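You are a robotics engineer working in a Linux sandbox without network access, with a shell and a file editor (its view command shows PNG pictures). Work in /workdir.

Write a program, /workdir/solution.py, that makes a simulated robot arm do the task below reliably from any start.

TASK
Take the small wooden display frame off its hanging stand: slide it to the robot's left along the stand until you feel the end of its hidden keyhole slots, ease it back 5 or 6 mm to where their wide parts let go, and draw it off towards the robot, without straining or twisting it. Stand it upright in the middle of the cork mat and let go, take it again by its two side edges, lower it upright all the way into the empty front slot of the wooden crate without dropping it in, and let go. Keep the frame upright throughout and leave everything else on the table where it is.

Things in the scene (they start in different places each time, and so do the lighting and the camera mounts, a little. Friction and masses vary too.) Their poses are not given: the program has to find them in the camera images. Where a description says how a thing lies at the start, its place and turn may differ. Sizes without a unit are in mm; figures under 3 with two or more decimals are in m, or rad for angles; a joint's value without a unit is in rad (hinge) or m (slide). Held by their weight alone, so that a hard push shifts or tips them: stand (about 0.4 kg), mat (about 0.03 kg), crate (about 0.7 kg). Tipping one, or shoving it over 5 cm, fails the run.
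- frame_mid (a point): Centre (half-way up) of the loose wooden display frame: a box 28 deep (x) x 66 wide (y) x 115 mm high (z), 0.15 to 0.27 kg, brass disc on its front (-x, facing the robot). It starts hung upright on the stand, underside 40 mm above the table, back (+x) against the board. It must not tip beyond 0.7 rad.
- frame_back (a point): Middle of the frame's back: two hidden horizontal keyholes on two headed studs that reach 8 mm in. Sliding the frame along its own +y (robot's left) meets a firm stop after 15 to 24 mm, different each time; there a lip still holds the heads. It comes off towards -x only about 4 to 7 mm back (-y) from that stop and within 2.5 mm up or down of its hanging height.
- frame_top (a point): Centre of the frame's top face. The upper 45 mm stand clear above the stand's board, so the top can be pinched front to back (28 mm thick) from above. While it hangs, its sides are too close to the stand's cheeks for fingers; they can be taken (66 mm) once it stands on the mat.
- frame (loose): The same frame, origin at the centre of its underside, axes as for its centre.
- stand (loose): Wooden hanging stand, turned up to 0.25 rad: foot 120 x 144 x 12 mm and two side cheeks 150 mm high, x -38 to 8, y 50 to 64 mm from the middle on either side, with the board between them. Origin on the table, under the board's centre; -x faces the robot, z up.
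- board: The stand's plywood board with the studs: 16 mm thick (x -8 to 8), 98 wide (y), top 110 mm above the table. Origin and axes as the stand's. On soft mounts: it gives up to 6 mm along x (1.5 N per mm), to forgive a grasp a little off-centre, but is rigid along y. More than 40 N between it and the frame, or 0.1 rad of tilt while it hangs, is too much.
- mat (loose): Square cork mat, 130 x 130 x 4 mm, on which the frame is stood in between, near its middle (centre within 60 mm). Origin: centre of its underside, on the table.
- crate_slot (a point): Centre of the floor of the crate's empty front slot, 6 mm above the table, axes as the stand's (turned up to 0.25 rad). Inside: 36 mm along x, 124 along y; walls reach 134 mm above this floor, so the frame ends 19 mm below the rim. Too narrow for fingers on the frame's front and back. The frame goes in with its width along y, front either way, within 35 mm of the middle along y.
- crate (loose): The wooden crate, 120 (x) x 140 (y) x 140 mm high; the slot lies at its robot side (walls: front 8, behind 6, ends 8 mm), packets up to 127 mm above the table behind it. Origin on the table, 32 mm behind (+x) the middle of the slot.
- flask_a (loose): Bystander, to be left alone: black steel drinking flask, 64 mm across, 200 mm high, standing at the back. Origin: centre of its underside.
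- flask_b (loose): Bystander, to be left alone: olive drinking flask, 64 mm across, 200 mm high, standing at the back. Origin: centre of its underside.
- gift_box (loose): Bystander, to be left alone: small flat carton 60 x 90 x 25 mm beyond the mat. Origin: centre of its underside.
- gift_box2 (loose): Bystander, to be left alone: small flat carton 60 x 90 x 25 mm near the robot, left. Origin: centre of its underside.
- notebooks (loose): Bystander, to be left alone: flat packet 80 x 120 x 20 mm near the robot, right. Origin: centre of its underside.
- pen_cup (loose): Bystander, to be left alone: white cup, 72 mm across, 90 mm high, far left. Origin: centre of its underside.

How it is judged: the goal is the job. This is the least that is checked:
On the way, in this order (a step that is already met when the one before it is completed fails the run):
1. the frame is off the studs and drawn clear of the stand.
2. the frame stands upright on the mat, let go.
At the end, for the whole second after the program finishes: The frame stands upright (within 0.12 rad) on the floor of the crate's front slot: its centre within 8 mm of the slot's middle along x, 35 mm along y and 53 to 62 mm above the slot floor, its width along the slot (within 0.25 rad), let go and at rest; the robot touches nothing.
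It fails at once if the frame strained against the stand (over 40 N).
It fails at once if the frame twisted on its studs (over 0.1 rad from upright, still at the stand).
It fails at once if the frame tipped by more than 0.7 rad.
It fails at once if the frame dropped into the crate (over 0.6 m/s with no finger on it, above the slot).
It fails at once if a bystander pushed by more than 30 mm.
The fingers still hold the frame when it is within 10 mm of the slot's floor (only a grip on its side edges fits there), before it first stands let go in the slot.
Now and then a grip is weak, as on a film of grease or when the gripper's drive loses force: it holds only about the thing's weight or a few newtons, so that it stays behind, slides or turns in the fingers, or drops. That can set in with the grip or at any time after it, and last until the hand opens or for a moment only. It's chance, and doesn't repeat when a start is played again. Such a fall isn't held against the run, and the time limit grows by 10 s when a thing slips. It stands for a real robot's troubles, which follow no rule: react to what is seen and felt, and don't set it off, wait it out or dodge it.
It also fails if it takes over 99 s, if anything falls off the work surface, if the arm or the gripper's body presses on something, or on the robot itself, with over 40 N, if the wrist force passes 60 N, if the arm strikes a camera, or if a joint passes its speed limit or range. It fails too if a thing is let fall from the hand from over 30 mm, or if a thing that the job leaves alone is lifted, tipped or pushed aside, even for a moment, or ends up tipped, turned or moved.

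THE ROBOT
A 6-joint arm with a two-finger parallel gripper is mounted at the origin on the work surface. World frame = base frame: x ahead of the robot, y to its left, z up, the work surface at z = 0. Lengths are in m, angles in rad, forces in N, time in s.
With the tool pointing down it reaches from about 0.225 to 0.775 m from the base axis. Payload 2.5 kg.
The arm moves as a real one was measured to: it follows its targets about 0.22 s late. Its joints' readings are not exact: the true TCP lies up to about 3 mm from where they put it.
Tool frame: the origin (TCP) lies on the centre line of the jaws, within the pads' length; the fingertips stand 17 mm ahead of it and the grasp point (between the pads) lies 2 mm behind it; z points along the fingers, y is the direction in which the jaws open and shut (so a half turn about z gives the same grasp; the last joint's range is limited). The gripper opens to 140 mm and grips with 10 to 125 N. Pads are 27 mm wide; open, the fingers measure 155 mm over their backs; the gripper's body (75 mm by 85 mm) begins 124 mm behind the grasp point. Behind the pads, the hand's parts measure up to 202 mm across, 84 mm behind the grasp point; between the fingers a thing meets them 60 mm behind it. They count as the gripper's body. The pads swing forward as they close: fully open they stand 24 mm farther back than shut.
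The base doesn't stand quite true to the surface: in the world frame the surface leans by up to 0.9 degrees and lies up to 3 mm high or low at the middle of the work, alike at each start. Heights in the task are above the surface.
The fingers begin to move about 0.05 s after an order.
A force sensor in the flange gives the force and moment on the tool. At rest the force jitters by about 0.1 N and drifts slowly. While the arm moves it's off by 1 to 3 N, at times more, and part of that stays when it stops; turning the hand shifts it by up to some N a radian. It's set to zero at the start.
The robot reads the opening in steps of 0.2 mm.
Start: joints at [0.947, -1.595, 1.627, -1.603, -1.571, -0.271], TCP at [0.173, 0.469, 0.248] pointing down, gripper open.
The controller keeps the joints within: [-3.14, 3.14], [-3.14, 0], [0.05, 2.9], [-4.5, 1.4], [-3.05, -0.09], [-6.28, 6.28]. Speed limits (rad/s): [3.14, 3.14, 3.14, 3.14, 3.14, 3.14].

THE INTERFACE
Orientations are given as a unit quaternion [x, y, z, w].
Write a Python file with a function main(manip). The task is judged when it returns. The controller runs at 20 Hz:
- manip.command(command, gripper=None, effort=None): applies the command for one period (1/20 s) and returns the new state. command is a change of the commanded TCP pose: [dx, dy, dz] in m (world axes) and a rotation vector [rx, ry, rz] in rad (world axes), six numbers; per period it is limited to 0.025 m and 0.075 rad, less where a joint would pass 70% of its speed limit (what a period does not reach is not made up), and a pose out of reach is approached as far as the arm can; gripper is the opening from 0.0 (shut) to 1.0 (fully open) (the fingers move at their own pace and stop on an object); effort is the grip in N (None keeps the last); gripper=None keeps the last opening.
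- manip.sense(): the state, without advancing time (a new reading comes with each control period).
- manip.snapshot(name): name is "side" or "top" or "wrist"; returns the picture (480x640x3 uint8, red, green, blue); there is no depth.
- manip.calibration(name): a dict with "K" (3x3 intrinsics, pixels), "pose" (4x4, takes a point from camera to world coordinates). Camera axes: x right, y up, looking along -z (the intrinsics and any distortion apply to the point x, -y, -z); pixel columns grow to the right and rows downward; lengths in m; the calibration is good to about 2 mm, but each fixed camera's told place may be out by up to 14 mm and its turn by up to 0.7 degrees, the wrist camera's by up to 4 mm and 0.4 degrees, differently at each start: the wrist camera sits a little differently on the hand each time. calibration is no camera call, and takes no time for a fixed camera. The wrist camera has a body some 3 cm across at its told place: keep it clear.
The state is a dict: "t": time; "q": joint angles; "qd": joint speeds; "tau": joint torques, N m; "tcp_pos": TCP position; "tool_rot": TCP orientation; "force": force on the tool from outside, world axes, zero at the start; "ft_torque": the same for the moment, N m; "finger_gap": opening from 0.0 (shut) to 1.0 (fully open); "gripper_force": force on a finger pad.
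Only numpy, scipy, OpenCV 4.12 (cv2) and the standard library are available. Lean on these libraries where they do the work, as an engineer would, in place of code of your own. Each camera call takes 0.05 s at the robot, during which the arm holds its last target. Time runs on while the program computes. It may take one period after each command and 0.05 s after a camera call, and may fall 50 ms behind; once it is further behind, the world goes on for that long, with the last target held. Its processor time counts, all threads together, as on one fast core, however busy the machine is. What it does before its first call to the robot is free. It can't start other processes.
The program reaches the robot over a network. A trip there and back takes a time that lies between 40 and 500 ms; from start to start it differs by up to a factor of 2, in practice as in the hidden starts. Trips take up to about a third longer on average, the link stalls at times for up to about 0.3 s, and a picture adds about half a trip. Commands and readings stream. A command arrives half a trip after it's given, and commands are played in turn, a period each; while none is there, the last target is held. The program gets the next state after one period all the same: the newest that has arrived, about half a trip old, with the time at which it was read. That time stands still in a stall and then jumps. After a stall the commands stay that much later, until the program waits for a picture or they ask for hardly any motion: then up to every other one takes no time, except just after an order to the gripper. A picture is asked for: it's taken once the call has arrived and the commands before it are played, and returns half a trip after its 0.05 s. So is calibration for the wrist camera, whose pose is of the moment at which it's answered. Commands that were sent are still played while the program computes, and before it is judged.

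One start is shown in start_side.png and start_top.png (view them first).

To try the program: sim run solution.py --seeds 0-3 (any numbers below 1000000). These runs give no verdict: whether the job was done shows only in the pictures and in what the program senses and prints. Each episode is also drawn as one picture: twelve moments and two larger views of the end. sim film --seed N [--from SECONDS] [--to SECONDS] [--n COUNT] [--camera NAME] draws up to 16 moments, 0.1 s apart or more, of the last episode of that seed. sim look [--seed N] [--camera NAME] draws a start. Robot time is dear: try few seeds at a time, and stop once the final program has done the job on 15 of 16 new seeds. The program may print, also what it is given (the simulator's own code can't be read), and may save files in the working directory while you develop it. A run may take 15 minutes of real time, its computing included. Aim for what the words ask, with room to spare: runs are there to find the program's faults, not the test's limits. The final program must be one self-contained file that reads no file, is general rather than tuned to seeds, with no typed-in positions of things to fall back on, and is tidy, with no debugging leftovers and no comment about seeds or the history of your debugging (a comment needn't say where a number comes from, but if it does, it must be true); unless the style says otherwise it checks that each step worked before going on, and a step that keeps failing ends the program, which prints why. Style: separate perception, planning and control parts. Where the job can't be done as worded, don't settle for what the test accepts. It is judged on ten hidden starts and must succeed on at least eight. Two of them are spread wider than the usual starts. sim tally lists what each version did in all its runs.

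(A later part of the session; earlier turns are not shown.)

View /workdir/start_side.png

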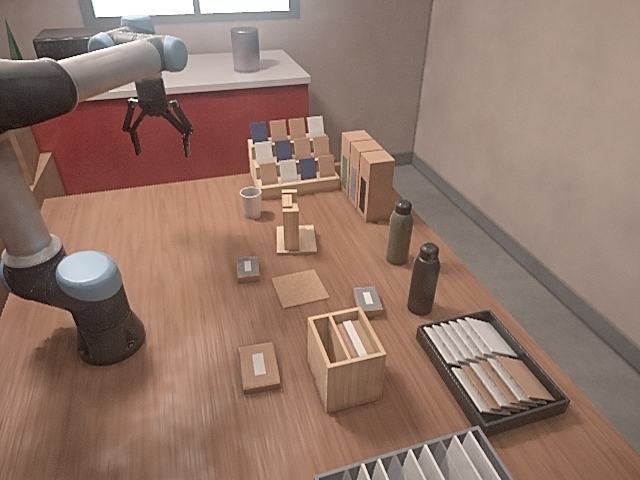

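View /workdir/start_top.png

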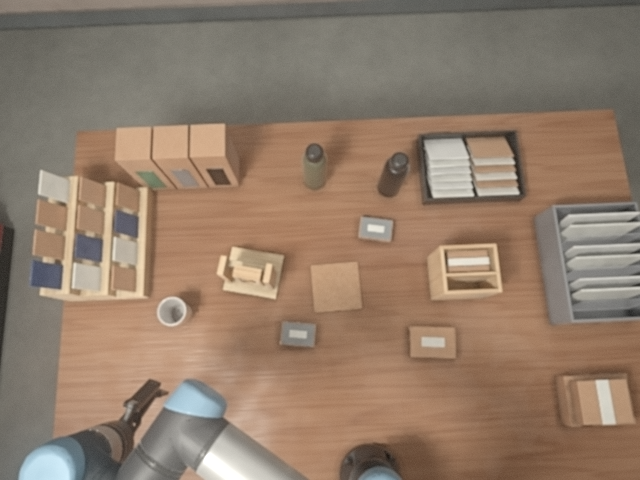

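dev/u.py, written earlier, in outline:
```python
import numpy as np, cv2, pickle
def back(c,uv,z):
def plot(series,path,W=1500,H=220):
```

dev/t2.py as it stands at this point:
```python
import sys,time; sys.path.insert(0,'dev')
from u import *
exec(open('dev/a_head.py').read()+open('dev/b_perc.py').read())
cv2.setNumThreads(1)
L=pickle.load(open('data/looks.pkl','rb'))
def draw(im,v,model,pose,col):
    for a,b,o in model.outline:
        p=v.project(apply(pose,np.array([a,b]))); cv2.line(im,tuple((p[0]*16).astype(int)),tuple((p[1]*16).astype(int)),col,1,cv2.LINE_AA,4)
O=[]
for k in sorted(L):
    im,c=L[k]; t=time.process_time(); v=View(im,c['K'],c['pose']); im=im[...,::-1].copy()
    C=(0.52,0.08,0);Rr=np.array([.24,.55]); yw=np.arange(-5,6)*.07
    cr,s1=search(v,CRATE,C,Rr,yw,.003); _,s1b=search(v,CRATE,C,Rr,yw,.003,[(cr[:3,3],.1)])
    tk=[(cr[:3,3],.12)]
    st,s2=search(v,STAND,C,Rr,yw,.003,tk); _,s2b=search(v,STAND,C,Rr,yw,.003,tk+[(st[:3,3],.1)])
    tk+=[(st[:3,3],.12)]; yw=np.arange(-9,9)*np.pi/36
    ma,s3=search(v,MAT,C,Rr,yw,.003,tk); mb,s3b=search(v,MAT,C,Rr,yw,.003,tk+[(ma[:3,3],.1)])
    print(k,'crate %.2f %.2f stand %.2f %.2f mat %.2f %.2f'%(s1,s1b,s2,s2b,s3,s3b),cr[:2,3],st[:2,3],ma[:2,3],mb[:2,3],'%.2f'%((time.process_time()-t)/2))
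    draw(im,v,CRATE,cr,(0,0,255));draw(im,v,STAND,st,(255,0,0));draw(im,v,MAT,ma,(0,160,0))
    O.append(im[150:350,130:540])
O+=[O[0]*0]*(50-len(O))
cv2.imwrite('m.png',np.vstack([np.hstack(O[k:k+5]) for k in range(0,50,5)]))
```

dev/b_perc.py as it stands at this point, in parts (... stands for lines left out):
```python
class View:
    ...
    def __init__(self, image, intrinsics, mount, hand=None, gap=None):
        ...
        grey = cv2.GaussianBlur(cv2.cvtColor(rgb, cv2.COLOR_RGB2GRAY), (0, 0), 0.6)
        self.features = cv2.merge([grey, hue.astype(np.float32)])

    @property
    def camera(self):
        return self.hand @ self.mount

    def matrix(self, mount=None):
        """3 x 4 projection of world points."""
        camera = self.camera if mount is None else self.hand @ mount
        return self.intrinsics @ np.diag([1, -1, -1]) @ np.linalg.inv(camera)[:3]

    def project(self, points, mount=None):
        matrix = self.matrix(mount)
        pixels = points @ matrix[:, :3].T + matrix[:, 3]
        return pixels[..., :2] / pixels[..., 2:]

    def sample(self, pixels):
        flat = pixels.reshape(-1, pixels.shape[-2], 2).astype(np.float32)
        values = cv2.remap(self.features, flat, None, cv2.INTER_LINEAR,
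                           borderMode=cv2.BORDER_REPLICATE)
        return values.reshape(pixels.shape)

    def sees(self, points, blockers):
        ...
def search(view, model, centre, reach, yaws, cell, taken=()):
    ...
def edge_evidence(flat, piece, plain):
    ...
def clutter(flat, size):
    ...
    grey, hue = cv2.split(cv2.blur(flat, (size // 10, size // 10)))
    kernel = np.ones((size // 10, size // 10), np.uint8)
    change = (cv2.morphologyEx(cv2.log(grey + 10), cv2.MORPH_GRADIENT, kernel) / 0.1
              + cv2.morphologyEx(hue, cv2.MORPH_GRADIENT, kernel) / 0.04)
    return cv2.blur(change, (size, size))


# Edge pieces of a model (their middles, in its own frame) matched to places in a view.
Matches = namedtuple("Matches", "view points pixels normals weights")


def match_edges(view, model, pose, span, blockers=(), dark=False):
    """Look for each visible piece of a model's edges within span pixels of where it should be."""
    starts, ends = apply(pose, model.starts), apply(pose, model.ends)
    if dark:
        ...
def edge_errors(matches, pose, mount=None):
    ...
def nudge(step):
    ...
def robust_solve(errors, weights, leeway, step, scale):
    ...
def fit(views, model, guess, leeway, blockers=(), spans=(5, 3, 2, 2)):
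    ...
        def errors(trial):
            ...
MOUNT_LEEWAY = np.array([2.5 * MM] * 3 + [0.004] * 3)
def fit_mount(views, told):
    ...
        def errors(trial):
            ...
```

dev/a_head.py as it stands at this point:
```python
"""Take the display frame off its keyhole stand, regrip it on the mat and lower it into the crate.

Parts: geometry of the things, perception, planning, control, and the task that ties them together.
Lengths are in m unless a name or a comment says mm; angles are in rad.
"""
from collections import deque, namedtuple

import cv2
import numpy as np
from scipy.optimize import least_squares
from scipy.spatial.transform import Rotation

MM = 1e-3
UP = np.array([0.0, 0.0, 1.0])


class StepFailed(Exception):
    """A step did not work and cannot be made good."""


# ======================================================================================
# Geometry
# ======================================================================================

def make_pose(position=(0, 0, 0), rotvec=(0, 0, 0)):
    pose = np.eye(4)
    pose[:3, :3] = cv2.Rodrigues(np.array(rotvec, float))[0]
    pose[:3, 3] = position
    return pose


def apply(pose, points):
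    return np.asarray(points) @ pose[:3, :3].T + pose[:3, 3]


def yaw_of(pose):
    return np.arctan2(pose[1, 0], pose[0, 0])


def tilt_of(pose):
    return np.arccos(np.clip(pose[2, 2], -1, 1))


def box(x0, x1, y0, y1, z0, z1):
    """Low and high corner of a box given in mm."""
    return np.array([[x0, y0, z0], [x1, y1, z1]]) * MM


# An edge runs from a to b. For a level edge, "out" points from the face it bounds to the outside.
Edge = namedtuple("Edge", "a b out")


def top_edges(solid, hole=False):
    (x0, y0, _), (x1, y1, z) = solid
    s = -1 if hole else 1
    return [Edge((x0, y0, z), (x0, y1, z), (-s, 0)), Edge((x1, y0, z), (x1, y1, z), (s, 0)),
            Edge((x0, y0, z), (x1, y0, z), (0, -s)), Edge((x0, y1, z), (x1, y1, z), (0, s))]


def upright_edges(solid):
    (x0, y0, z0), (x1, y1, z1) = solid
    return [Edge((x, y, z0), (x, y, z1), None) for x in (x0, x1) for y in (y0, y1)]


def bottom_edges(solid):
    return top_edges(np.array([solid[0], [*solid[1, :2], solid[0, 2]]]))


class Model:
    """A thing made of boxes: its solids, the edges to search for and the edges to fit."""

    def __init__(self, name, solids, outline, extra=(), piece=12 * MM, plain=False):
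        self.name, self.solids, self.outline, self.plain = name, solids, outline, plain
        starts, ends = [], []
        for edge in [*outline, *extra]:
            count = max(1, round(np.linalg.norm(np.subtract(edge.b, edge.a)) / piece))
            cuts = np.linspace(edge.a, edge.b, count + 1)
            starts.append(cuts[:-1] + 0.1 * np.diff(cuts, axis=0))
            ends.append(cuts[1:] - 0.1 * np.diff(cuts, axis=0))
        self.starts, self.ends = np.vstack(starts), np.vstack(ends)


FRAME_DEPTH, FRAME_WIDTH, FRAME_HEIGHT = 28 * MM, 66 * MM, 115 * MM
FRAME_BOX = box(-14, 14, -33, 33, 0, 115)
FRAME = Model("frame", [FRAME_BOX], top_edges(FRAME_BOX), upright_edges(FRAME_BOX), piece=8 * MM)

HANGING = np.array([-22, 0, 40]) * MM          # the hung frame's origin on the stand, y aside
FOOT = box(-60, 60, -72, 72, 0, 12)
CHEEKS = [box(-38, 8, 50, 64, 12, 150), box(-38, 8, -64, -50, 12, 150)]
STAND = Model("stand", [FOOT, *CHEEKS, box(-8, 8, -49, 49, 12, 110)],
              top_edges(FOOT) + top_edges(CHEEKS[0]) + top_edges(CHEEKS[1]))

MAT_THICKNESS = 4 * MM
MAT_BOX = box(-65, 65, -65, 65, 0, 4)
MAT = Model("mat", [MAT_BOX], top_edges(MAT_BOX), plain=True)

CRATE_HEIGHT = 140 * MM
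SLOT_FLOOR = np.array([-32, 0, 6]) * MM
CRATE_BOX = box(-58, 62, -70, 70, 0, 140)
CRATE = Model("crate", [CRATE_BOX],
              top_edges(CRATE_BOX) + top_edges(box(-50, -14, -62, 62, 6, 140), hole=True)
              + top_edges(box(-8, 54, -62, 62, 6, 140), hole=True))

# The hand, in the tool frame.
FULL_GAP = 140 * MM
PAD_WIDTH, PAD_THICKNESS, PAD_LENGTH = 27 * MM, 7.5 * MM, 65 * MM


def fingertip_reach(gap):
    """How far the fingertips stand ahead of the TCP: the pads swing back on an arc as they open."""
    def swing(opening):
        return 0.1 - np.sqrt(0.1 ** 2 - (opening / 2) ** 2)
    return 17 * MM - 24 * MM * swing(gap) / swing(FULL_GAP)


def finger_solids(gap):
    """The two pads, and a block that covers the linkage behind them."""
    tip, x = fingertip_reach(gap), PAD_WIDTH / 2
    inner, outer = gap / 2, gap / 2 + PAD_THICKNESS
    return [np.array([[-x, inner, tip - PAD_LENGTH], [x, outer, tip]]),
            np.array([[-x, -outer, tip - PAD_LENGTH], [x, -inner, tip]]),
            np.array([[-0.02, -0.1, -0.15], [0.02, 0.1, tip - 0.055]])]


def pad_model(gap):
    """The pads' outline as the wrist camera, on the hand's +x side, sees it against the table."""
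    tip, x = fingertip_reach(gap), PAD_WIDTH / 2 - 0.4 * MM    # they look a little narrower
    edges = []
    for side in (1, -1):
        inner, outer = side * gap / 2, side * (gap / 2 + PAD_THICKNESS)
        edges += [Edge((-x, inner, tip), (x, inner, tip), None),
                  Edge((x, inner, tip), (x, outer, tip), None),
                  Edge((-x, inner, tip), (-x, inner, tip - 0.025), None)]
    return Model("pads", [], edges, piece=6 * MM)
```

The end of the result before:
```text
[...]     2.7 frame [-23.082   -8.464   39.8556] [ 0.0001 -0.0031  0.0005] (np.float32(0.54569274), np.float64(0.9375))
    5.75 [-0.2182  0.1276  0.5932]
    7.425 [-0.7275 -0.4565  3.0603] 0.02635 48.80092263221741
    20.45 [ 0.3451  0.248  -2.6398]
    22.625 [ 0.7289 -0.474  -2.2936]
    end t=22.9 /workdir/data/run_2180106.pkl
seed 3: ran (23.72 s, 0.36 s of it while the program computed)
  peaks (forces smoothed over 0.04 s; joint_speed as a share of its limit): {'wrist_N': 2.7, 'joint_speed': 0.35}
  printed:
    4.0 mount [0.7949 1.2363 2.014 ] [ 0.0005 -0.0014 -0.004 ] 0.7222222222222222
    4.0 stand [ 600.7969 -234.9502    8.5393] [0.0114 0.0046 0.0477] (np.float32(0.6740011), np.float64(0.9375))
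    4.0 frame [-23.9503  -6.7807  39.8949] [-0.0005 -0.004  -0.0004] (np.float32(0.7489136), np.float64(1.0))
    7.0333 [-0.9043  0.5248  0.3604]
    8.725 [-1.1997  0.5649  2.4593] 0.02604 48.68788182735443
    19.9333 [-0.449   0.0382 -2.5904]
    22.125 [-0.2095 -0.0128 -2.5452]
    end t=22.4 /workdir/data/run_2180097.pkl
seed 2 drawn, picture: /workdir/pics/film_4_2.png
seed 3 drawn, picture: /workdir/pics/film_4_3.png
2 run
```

```bash
cd /workdir; cat > dev/pl.py <<'E'
import sys; sys.path.insert(0,'dev')
from u import *
S=[];O=[]
t0=float(sys.argv[1]);t1=float(sys.argv[2])
for f in sys.argv[3:]:
    D=pickle.load(open(f,'rb')); L=[s for _,_,s in D['log'] if t0<s['t']<t1]; t=[s['t'] for s in L]
    S+=[(k,t,[s[k] for s in L]) for k in ('force','ft_torque')]+[('pos',t,[(s['tcp_pos']-L[0]['tcp_pos'])*1e3 for s in L]),('grip N, gap mm',t,[(s['gripper_force'],s['finger_gap']*140) for s in L])]
    O+=[cv2.resize(p[1][130:430,230:470,::-1],None,fx=1.3,fy=1.3) for p in D['pics'] if p[0]=='wrist']
plot(S,'m.png',W=1800)
O+=[O[0]*0]*(-len(O)%7)
cv2.imwrite('m2.png',np.vstack([np.hstack(O[k:k+7]) for k in range(0,len(O),7)]))
E
python3 dev/pl.py 5.5 30 data/run_2180106.pkl data/run_2180097.pkl
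```

View /workdir/m.png

View /workdir/m2.png

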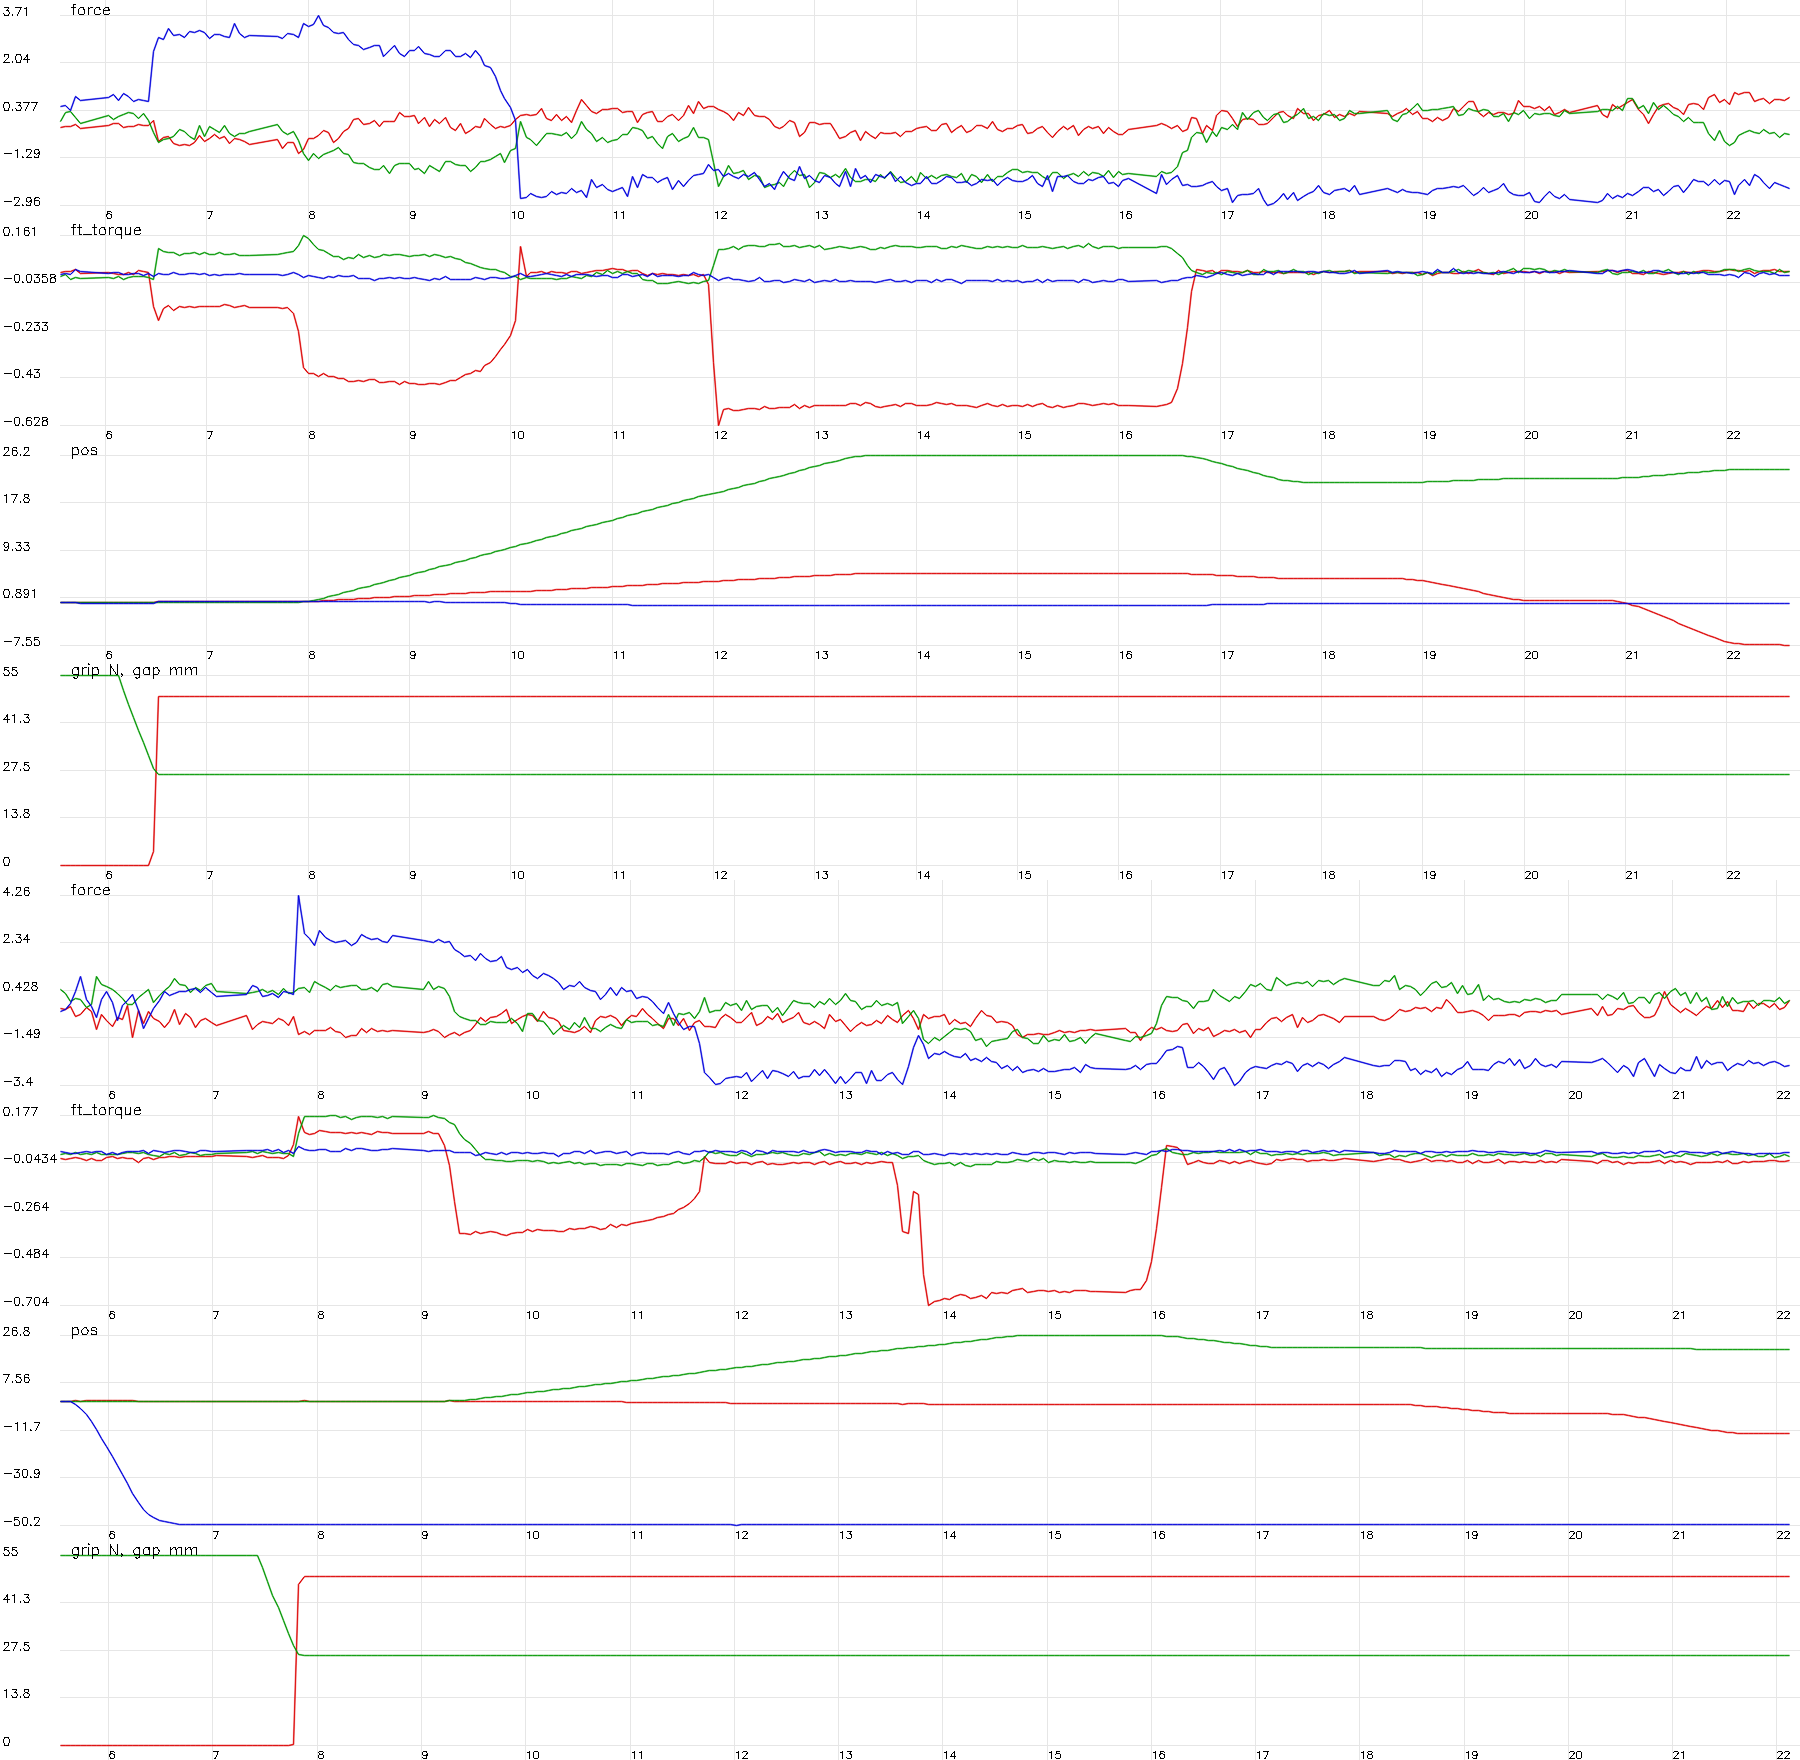

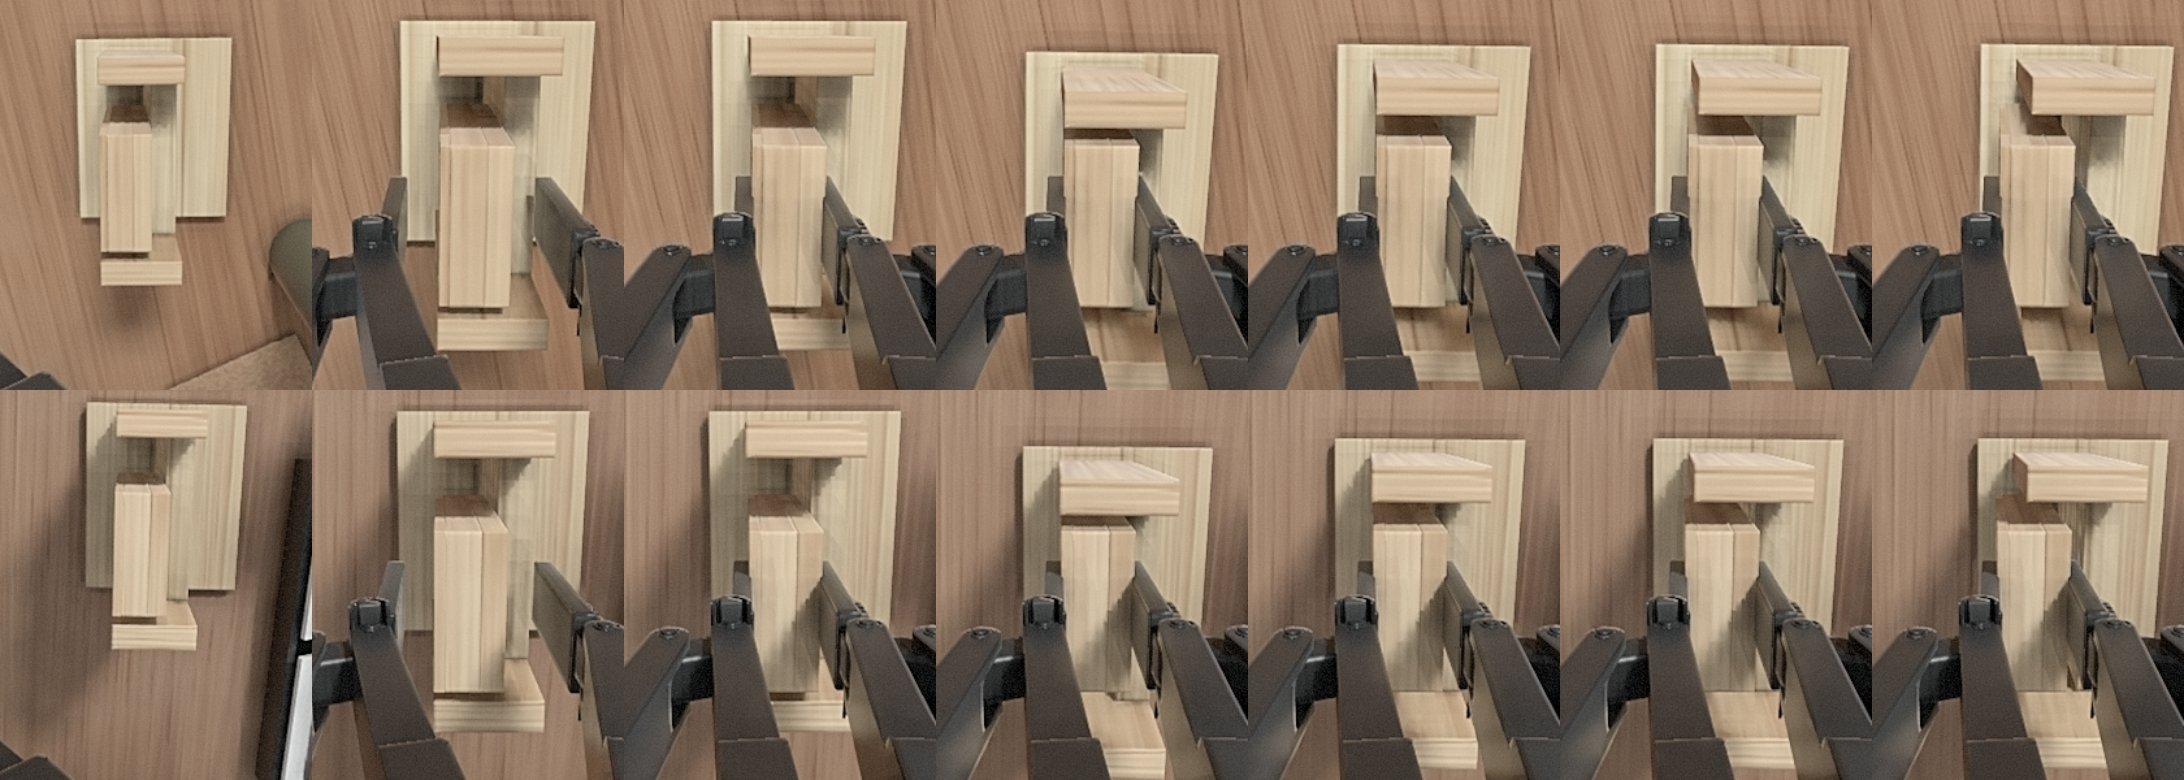

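```bash
cd /workdir; cat >> dev/u.py <<'E'
def load(f,G):
    D=pickle.load(open(f,'rb')); from scipy.spatial.transform import Rotation
    P=lambda s:G['make_pose'](s['tcp_pos'],Rotation.from_quat(s['tool_rot']).as_rotvec())
    c,s=D['cal']['wrist']; told=np.linalg.inv(P(s))@c['pose']
    W=[p for p in D['pics'] if p[0]=='wrist']
    return D,told,[G['View'](im,c['K'],told,P(s),s['finger_gap']*.14) for _,im,s in W],[p[1] for p in W]
def rep(n,p,q=''):
    print(n,(p[:3,3]*1e3).round(1),cv2.Rodrigues(p[:3,:3])[0].ravel(),q)
E
cat > dev/t4.py <<'E'
import sys,time; sys.path.insert(0,'dev')
from u import *
exec(open('dev/a_head.py').read()+open('dev/b_perc.py').read())
O=[]
for f,c0,yw in (('data/run_2180106.pkl',(.545,.328,0),-.2),('data/run_2180097.pkl',(.6,-.235,0),.05)):
    D,told,V,I=load(f,globals())
    M,q=fit_mount(V[:1],told); rep('mount',np.linalg.inv(told)@M,q)
    m=match_edges(V[0],pad_model(.14),V[0].hand,2,dark=True);print(edge_errors(m,V[0].hand).round(1))
    for v in V: v.mount=M
    p,s=search(V[0],STAND,c0,np.array([.04,.04]),yw+np.arange(-4,5)*.025,.0015)
    p,q=fit(V[:1],STAND,p,[.005,.005,.005,.01,.01,.03]); rep('stand',p,q)
    for v in V[1:]:
        p2,q=fit([v],STAND,p,[.005,.005,.005,.01,.01,.03],spans=(8,5,3,2)); rep('  stand',p2,q)
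    O.append(overlay(I[0],V[0],[(STAND,p),(pad_model(.14),V[0].hand)],4,(150,110,550,370)))
cv2.imwrite('m2.png',np.vstack(O))
E
python3 dev/t4.py
```

View /workdir/m2.png

```text
mount [-1.   2.6 -0.5] [0.0018 0.0018 0.0027] 0.9444444444444444
[-0.  -0.1 -0.  -0.2  1.  -0.1 -0.1 -0.1 -0.   0.2  0.3  0.3  0.1 -0.5  0.2  0.2  0.3  0.2]
stand [545.5 328.4  -1.7] [-0.0063 -0.0006 -0.1968] 0.9583333333333334
  stand [545.6 328.2  -2.6] [-0.0077 -0.0066 -0.1956] 0.8648648648648649
  stand [545.5 328.2  -2.6] [-0.007  -0.0001 -0.1959] 0.8947368421052632
  stand [545.  326.7  -1.9] [-0.0263 -0.0027 -0.2101] 0.6470588235294118
  stand [545.1 326.6  -2.2] [-0.0093 -0.0032 -0.2074] 0.6764705882352942
  stand [545.1 326.5  -2.5] [-0.0097 -0.0001 -0.2063] 0.7058823529411765
  stand [545.  326.4  -2.5] [-0.0099 -0.0013 -0.2082] 0.7058823529411765
mount [0.8 1.2 2. ] [ 0.0005 -0.0014 -0.004 ] 0.7222222222222222
[ 2.3 -1.3 -0.8  0.4  0.2 -0.8  2.2  2.2 -1.6  0.1 -0.   0.1  0.  -0.5  0.2 -0.3 -0.4  1.6]
stand [ 600.9 -235.1    8.5] [0.0114 0.0046 0.0479] 0.9375
  stand [ 601.2 -234.9    7.4] [0.0136 0.0031 0.048 ] 0.8648648648648649
  stand [ 601.1 -235.     7.6] [0.0133 0.0038 0.0476] 0.9210526315789473
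  stand [ 601.  -230.     7.4] [0.0208 0.0024 0.0373] 0.8529411764705882
  stand [ 600.9 -229.9    7.4] [0.0474 0.0032 0.0382] 0.8888888888888888
  stand [ 601.  -229.9    7. ] [0.0471 0.0031 0.0399] 0.8611111111111112
  stand [ 601.  -230.     7.4] [0.0468 0.0035 0.0415] 0.8857142857142857
```

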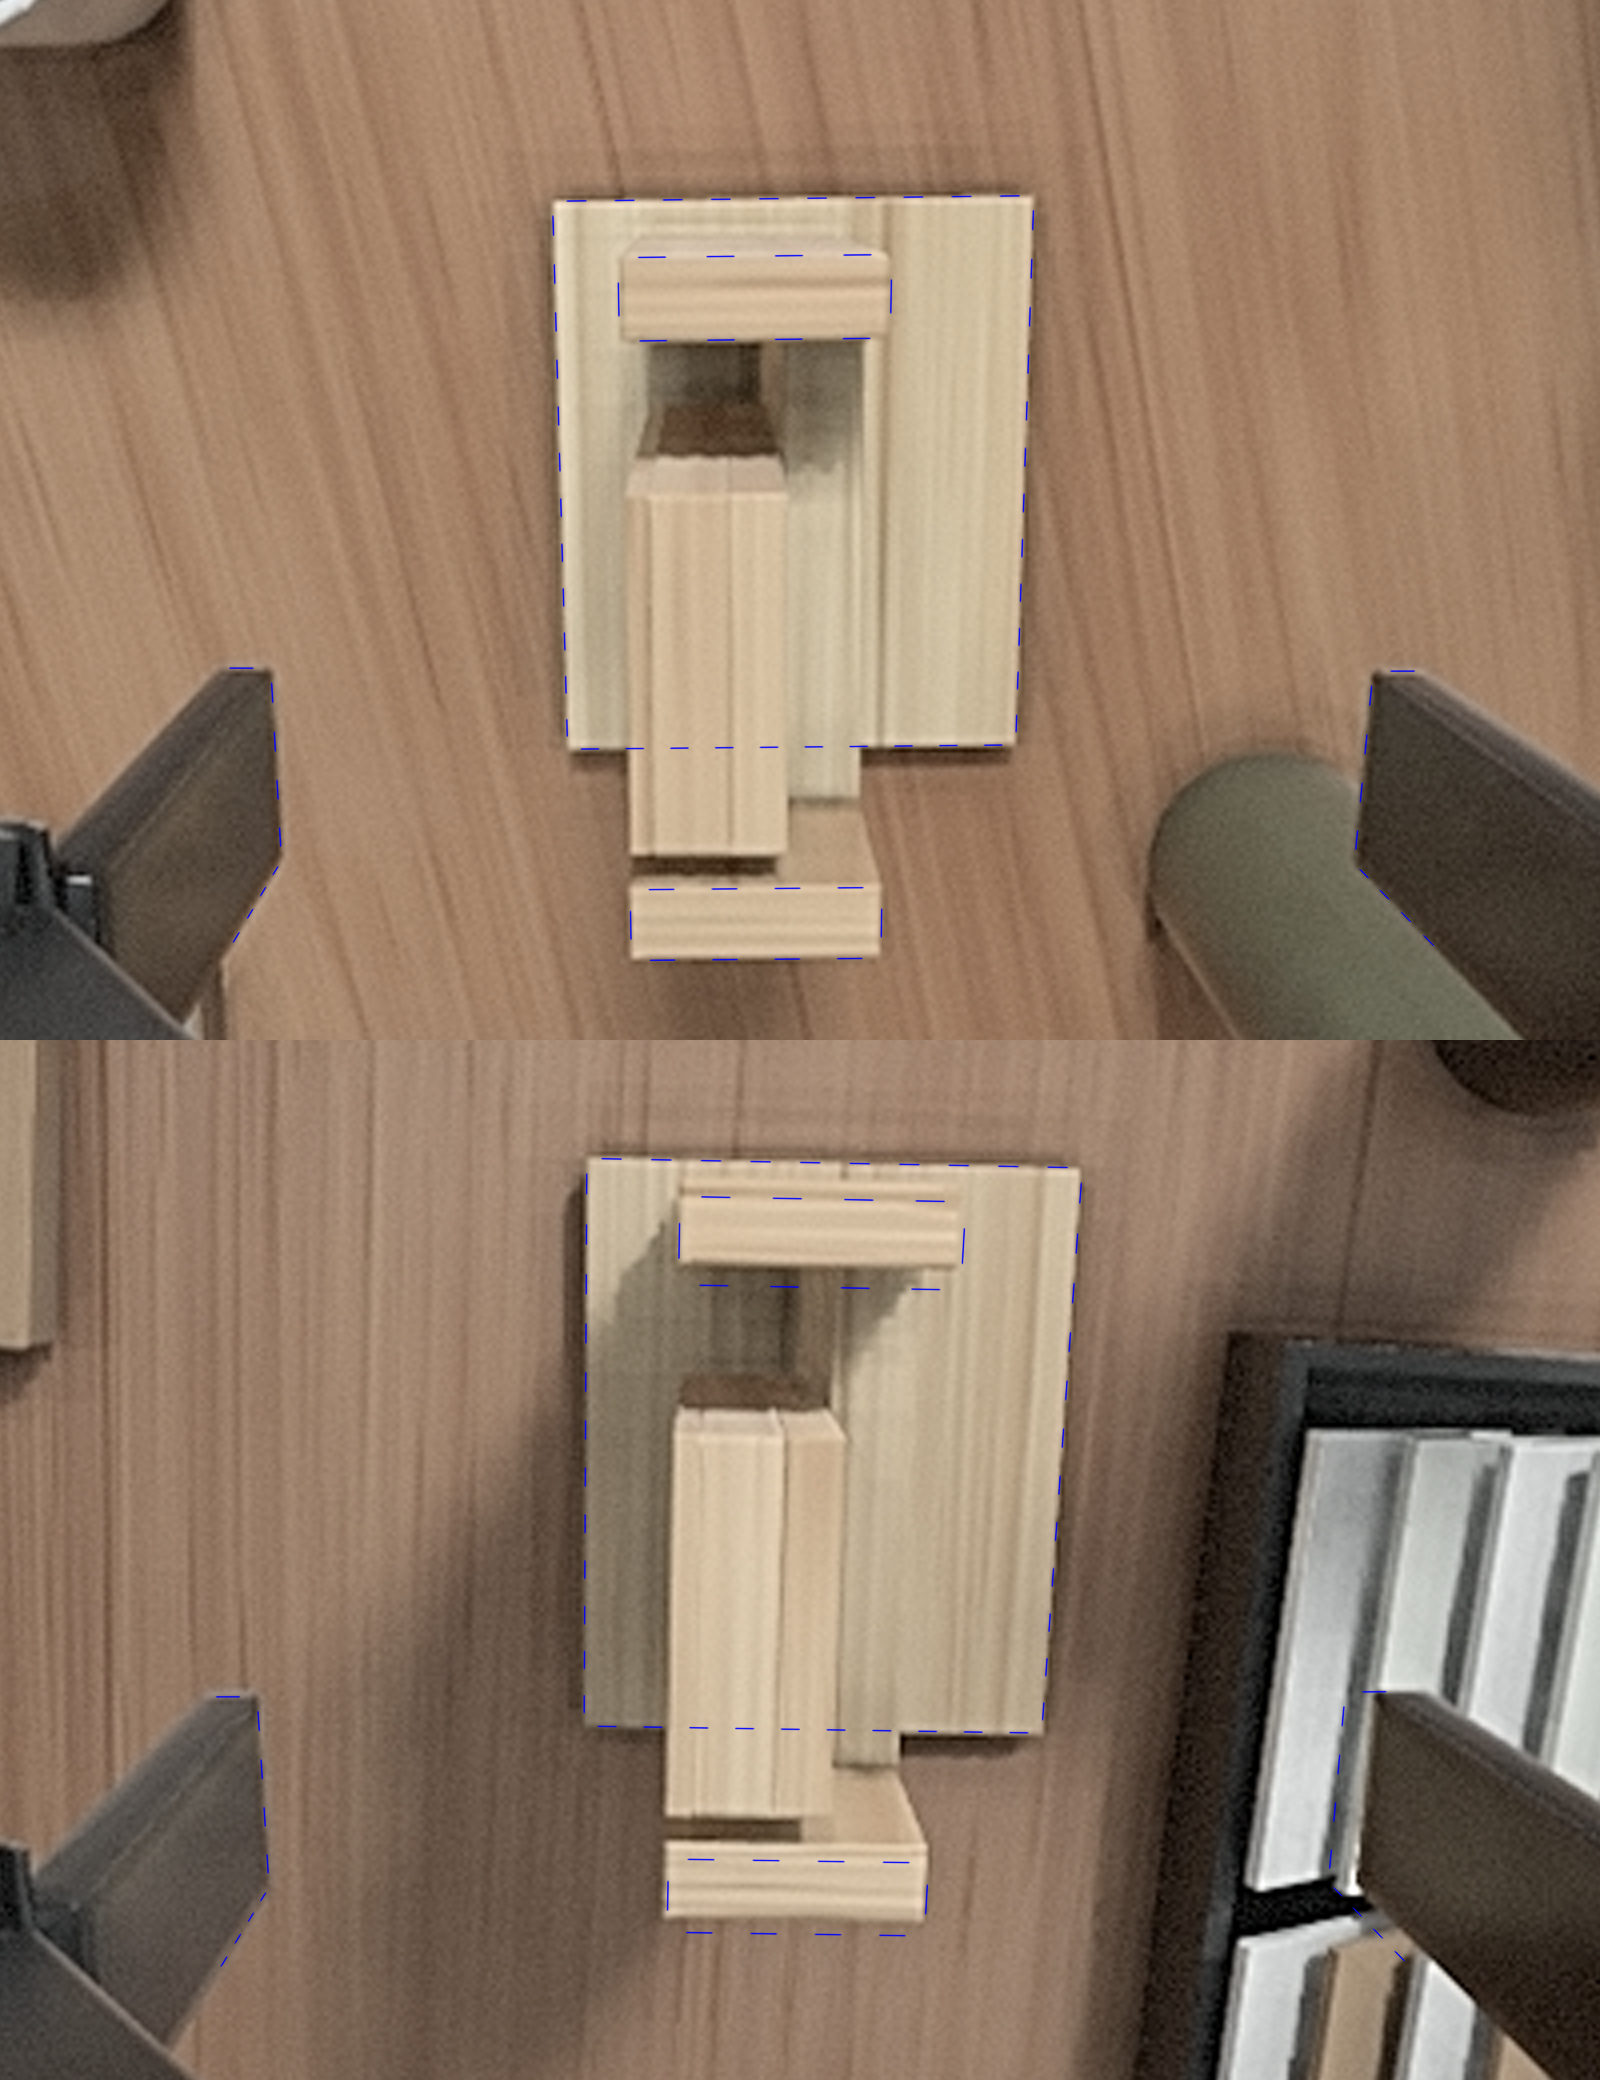

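```bash
cd /workdir; python3 - <<'E'
s=open('dev/b_perc.py').read()
s=s[:s.index("# Edge pieces of a model")]+'''# Visible pieces of a model's edges: their middles in the model's frame and in the picture, their
# normals, and the edge strength along each normal at the offsets given (in pixels).
Profiles = namedtuple("Profiles", "view points pixels normals offsets strength")


def edge_profiles(view, model, pose, span, blockers):
    starts, ends = apply(pose, model.starts), apply(pose, model.ends)
    a, b = view.project(starts), view.project(ends)
    length = np.linalg.norm(b - a, axis=1)
    blockers = [(pose, model.solids), *blockers]
    seen = view.sees(starts, blockers) & view.sees(ends, blockers) & (length > 2.5)
    a, b, points = a[seen], b[seen], ((model.starts + model.ends) / 2)[seen]
    normals = (b - a)[:, ::-1] * [1, -1] / length[seen, None]
    offsets = np.arange(-span - 1, span + 1.1, 0.5)
    along = a[:, None] + np.linspace(0, 1, 7)[:, None] * (b - a)[:, None]
    values = view.sample(along[:, :, None] + offsets[:, None] * normals[:, None, None]).mean(axis=1)
    slope = np.abs(values[:, 2:] - values[:, :-2])
    strength = np.hypot(slope[..., 0] / (0.04 * values[:, 1:-1, 0] + 2),
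                        np.minimum(slope[..., 1] / 0.012, 3))
    return Profiles(view, points, view.project(apply(pose, points)), normals, offsets[1:-1], strength)


def strongest_step(jacobian, offsets, strength):
    """The step, in units of its leeway, that puts the most edge strength under the model.

    A cloud of trial steps is narrowed down in rounds, which keeps the wood's grain from
    catching the fit as it would a descent from a single start.
    """
    rng = np.random.default_rng(0)
    evidence = (strength / (strength + 3)).astype(np.float32)
    rows, trials = np.arange(len(evidence)), rng.normal(0, 1.1, (5000, 6))
    for blur in (2.5, 1.5, 0.8, 0.4):
        width = 2 * round(2 * blur) + 1
        smooth = cv2.blur(cv2.dilate(evidence, np.ones((1, width), np.uint8)), (width, 1))
        smooth[:, [0, -1]] = 0
        index = np.clip(np.rint((trials @ jacobian.T - offsets[0]) * 2), 0, len(offsets) - 1)
        score = smooth[rows, index.astype(int)].mean(axis=1) - 0.002 * np.sum(trials ** 2, axis=1)
        best = trials[np.argsort(-score)[:40]]
        spread = np.linalg.inv(jacobian.T @ jacobian / (len(rows) * (0.4 * blur) ** 2) + 4 * np.eye(6))
        jitter = rng.normal(size=(40, 50, 6)) @ np.linalg.cholesky(spread).T
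        trials = np.vstack([best, (best[:, None] + jitter).reshape(-1, 6)])
    return best[0]


def nearest_peaks(offsets, strength):
    """For each profile, the offset of its best peak and how much to trust it."""
    middle = strength[:, 1:-1]
    peaks = (middle >= strength[:, :-2]) & (middle > strength[:, 2:]) & (middle > 0.6)
    rows, k = np.arange(len(middle)), (middle * peaks / (4 + offsets[1:-1] ** 2)).argmax(axis=1)
    before, peak, after = (strength[rows, k + n] for n in range(3))
    shift = offsets[k + 1] + 0.25 * np.clip((after - before) / (2 * peak - before - after + 1e-9), -1, 1)
    return shift, peaks[rows, k] * np.minimum(peak / 4, 1)


Fit = namedtuple("Fit", "pose agreement")


def fit(view, model, guess, leeway, blockers=(), pivot=np.eye(4), span=14):
    """Refine a pose on the edges in a view. The agreement is the share of them that were found.

    leeway is the likely error of the guess: three shifts and three turns about the pivot, which is
    a pose in the model's frame.
    """
    before, after, leeway = guess @ pivot, np.linalg.inv(pivot), np.array(leeway)

    def posed(step):
        return before @ make_pose(step[:3] * leeway[:3], step[3:] * leeway[3:]) @ after

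    def moved(step, profiles):
        pixels = view.project(apply(posed(step), profiles.points))
        return np.sum((pixels - profiles.pixels) * profiles.normals, axis=1)

    step, agreement = np.zeros(6), 0.0
    for reach in (span, 2, 2):
        profiles = edge_profiles(view, model, posed(step), reach, blockers)
        if len(profiles.points) < 8:
            return Fit(guess, 0.0)
        jacobian = np.column_stack([moved(step + 0.01 * unit, profiles) / 0.01 for unit in np.eye(6)])
        if reach > 2:
            step = strongest_step(jacobian, profiles.offsets, profiles.strength)
            continue
        shift, trust = nearest_peaks(profiles.offsets, profiles.strength)
        change = np.zeros(6)
        for _ in range(4):
            gain = np.sqrt(trust) / (1 + ((jacobian @ change - shift) / 1.2) ** 2) / 0.6
            change = np.linalg.lstsq(np.vstack([gain[:, None] * jacobian, np.eye(6)]),
                                     np.r_[gain * shift, -step], rcond=None)[0]
        step = step + change
        agreement = np.mean((np.abs(jacobian @ change - shift) < 1) * np.minimum(2 * trust, 1))
    return Fit(posed(step), agreement)


def corrected_mount(images, intrinsics, told):
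    """The wrist camera's pose on the hand, from where it sees the open pads in several pictures."""
    view = View(np.median(images, axis=0), intrinsics, told)
    pads = fit(view, pad_model(FULL_GAP), np.eye(4), [2.5 * MM] * 3 + [0.004] * 3, pivot=told, span=18)
    return Fit(np.linalg.inv(pads.pose) @ told, pads.agreement)
'''
s=s.replace('''        flat = pixels.reshape(-1''','''        if not pixels.size:
            return pixels
        flat = pixels.reshape(-1''')
s=s.replace('''    def matrix(self, mount=None):
        """3 x 4 projection of world points."""
        camera = self.camera if mount is None else self.hand @ mount
        return self.intrinsics @ np.diag([1, -1, -1]) @ np.linalg.inv(camera)[:3]

    def project(self, points, mount=None):
        matrix = self.matrix(mount)''','''    def matrix(self):
        """3 x 4 projection of world points."""
        return self.intrinsics @ np.diag([1, -1, -1]) @ np.linalg.inv(self.camera)[:3]

    def project(self, points):
        matrix = self.matrix()''')
s=s.replace('"view points pixels','"points pixels').replace("Profiles(view, points","Profiles(points")
open('dev/b_perc.py','w').write(s)
s=open('dev/a_head.py').read()
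a=s.index("def finger_solids"); b=s.index("def pad_model")
s=s[:a]+'''def finger_solids(gap):
    """Boxes that cover each pad and the linkage behind it."""
    tip, half = fingertip_reach(gap) / MM, gap / 2 / MM
    solids = [box(-13.5, 13.5, half, half + 7.5, tip - 65, tip),
              box(-18, 18, half / 2 + 2, 100, tip - 100, tip - 55),
              box(-20, 20, 4, 100, -150, tip - 100)]
    return solids + [np.sort(solid * [1, -1, 1], axis=0) for solid in solids]


'''+s[b:]
s=s.replace("PAD_WIDTH, PAD_THICKNESS, PAD_LENGTH = 27 * MM, 7.5 * MM, 65 * MM","PAD_WIDTH, PAD_THICKNESS = 27 * MM, 7.5 * MM")
s=s.replace("top_edges(FRAME_BOX), upright_edges(FRAME_BOX), piece=8 * MM)","top_edges(FRAME_BOX),\n              upright_edges(FRAME_BOX) + bottom_edges(FRAME_BOX), piece=9 * MM)")
s=s.replace("from scipy.optimize import least_squares\n","")
open('dev/a_head.py','w').write(s)
E
cat > dev/t4.py <<'E'
import sys,time; sys.path.insert(0,'dev')
from u import *
exec(open('dev/a_head.py').read()+open('dev/b_perc.py').read())
O=[]
for f,c0,yw in (('data/run_2180106.pkl',(.545,.328,0),-.2),('data/run_2180097.pkl',(.6,-.235,0),.05)):
    D,told,V,I=load(f,globals())
    t=time.process_time();M,q=corrected_mount(I[:1],V[0].intrinsics,told); rep('mount',np.linalg.inv(told)@M,(q,time.process_time()-t))
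    for v in V: v.mount=M
    p,s=search(V[0],STAND,c0,np.array([.04,.04]),yw+np.arange(-4,5)*.025,.0015)
    t=time.process_time();p,q=fit(V[0],STAND,p,[.002,.002,.005,.01,.01,.015]); rep('stand',p,(q,time.process_time()-t))
    TOP=make_pose((0,0,.1))
    f,q=fit(V[0],FRAME,p@make_pose(HANGING+[-.001,-.007,0]),[.001,.004,.001,.004,.004,.004],[(p,STAND.solids)],TOP); rep('frame',np.linalg.inv(p)@f,q)
    held=np.linalg.inv(V[1].hand)@f
    for v in V[1:]:
        p2,q=fit(v,STAND,p,[.002,.004,.001,.004,.004,.01],[(v.hand@held,FRAME.solids)]); rep('  stand',p2,q)
        f,q=fit(v,FRAME,v.hand@held,[.0005,.003,.003,.03,.004,.004],[(p2,STAND.solids)],TOP); rep('       in hand',np.linalg.inv(v.hand@held@TOP)@f@TOP,q);rep('       on stand',np.linalg.inv(p2)@f)
    O.append(overlay(I[0],V[0],[(STAND,p),(pad_model(.14),V[0].hand)],4,(150,110,550,370)))
cv2.imwrite('m2.png',np.vstack(O))
E
python3 dev/t4.py
```

```text
mount [-1.   2.5 -0.8] [0.0017 0.0019 0.003 ] (np.float32(0.9444444), 0.10134369999999993)
stand [545.4 328.4  -1.7] [-0.0064 -0.0009 -0.1962] (np.float32(0.8992765), 0.09936719299999996)
frame [-23.4  -8.5  39.9] [ 0.0003 -0.0001  0.0001] 0.81614554
  stand [545.4 328.2  -1.8] [-0.0055 -0.0001 -0.1959] 0.9074242
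       in hand [ 0.5 -0.5 -2.9] [ 0.0058 -0.0121  0.0011] 0.89356285
       on stand [-21.8  -8.2  37.2] [ 0.0053 -0.013   0.0009] 
  stand [545.4 328.2  -1.9] [-0.0053 -0.     -0.1961] 0.91293716
       in hand [ 0.3 -0.4 -2.5] [ 0.0044 -0.0044 -0.0011] 0.8355281
       on stand [-22.5  -8.1  37.9] [ 0.004  -0.006  -0.0012] 
  stand [546.9 335.5  -1.9] [-0.0024 -0.0003 -0.2048] 0.92571616
       in hand [ 0.3  1.8 -1.5] [-0.0119 -0.0042 -0.0001] 0.84615386
       on stand [-22.9  11.6  38.2] [-0.0163 -0.0049  0.0084] 
  stand [546.8 335.2  -1.9] [-0.0034 -0.0003 -0.2048] 0.92270535
       in hand [ 0.3  2.8 -1.4] [-0.0336 -0.0044  0.0001] 0.79117227
       on stand [-22.8   5.7  38.8] [-0.0356 -0.0056  0.0089] 
  stand [546.8 335.3  -2. ] [-0.0032 -0.0009 -0.2051] 0.9261653
       in hand [ 0.3  3.5 -1.5] [-0.0044 -0.0046  0.0001] 0.77319044
       on stand [-26.7   9.2  38.7] [-0.0068 -0.0052  0.0092] 
  stand [546.8 335.3  -2. ] [-0.0037 -0.0014 -0.2048] 0.9205794
       in hand [ 0.3 -0.5 -1.9] [-0.0028 -0.0039 -0.0007] 0.87911785
       on stand [-34.7   5.3  38.3] [-0.0047 -0.0039  0.0081] 
mount [-0.5  0.4 -3.8] [ 0.0011 -0.0004 -0.0019] (np.float32(0.8228579), 0.03806108099999994)
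stand [ 599.2 -237.     2.9] [-0.0123  0.0018  0.048 ] (np.float32(0.903517), 0.08678295200000008)
frame [-24.  -10.3  40.4] [ 0.0012 -0.0001 -0.0021] 0.8948155
  stand [ 599.5 -236.9    3. ] [-0.0102  0.0039  0.0487] 0.859818
       in hand [0.6 0.2 0.2] [ 0.0021 -0.0055  0.0008] 0.9151994
       on stand [-23.2  -9.8  40.4] [ 0.0012 -0.0076 -0.0019] 
  stand [ 599.4 -237.     3.1] [-0.0099  0.0043  0.0483] 0.8758583
       in hand [1.5 0.4 1. ] [ 0.0031 -0.0044 -0.0018] 0.6907549
       on stand [-22.3  -9.6  41.4] [ 0.0016 -0.0073 -0.0042] 
  stand [ 599.3 -232.1    3.1] [-0.0085  0.0029  0.0386] 0.9096632
       in hand [ 1.3  1.1 -0.3] [-0.0311 -0.0017 -0.0022] 0.6602915
       on stand [-23.2   9.5  40.2] [-0.034  -0.0026  0.0049] 
  stand [ 599.3 -232.4    3.1] [-0.009   0.0029  0.0384] 0.91892105
       in hand [1.5 2.6 0.7] [-0.0099 -0.004  -0.0016] 0.6802384
       on stand [-22.7   8.3  41. ] [-0.0116 -0.0047  0.006 ] 
  stand [ 599.3 -232.4    3.1] [-0.0098  0.0026  0.0389] 0.9204306
       in hand [1.3 3.1 2. ] [ 0.0044 -0.0003 -0.0018] 0.69112986
       on stand [-27.2  10.2  42.4] [ 0.0035 -0.0007  0.0053] 
  stand [ 599.3 -232.4    3. ] [-0.0109  0.0027  0.0396] 0.8996627
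       in hand [1.4 2.8 2.2] [-0.0173 -0.0027 -0.0018] 0.64856106
       on stand [-34.9   7.6  42.6] [-0.017  -0.0033  0.0045]
```

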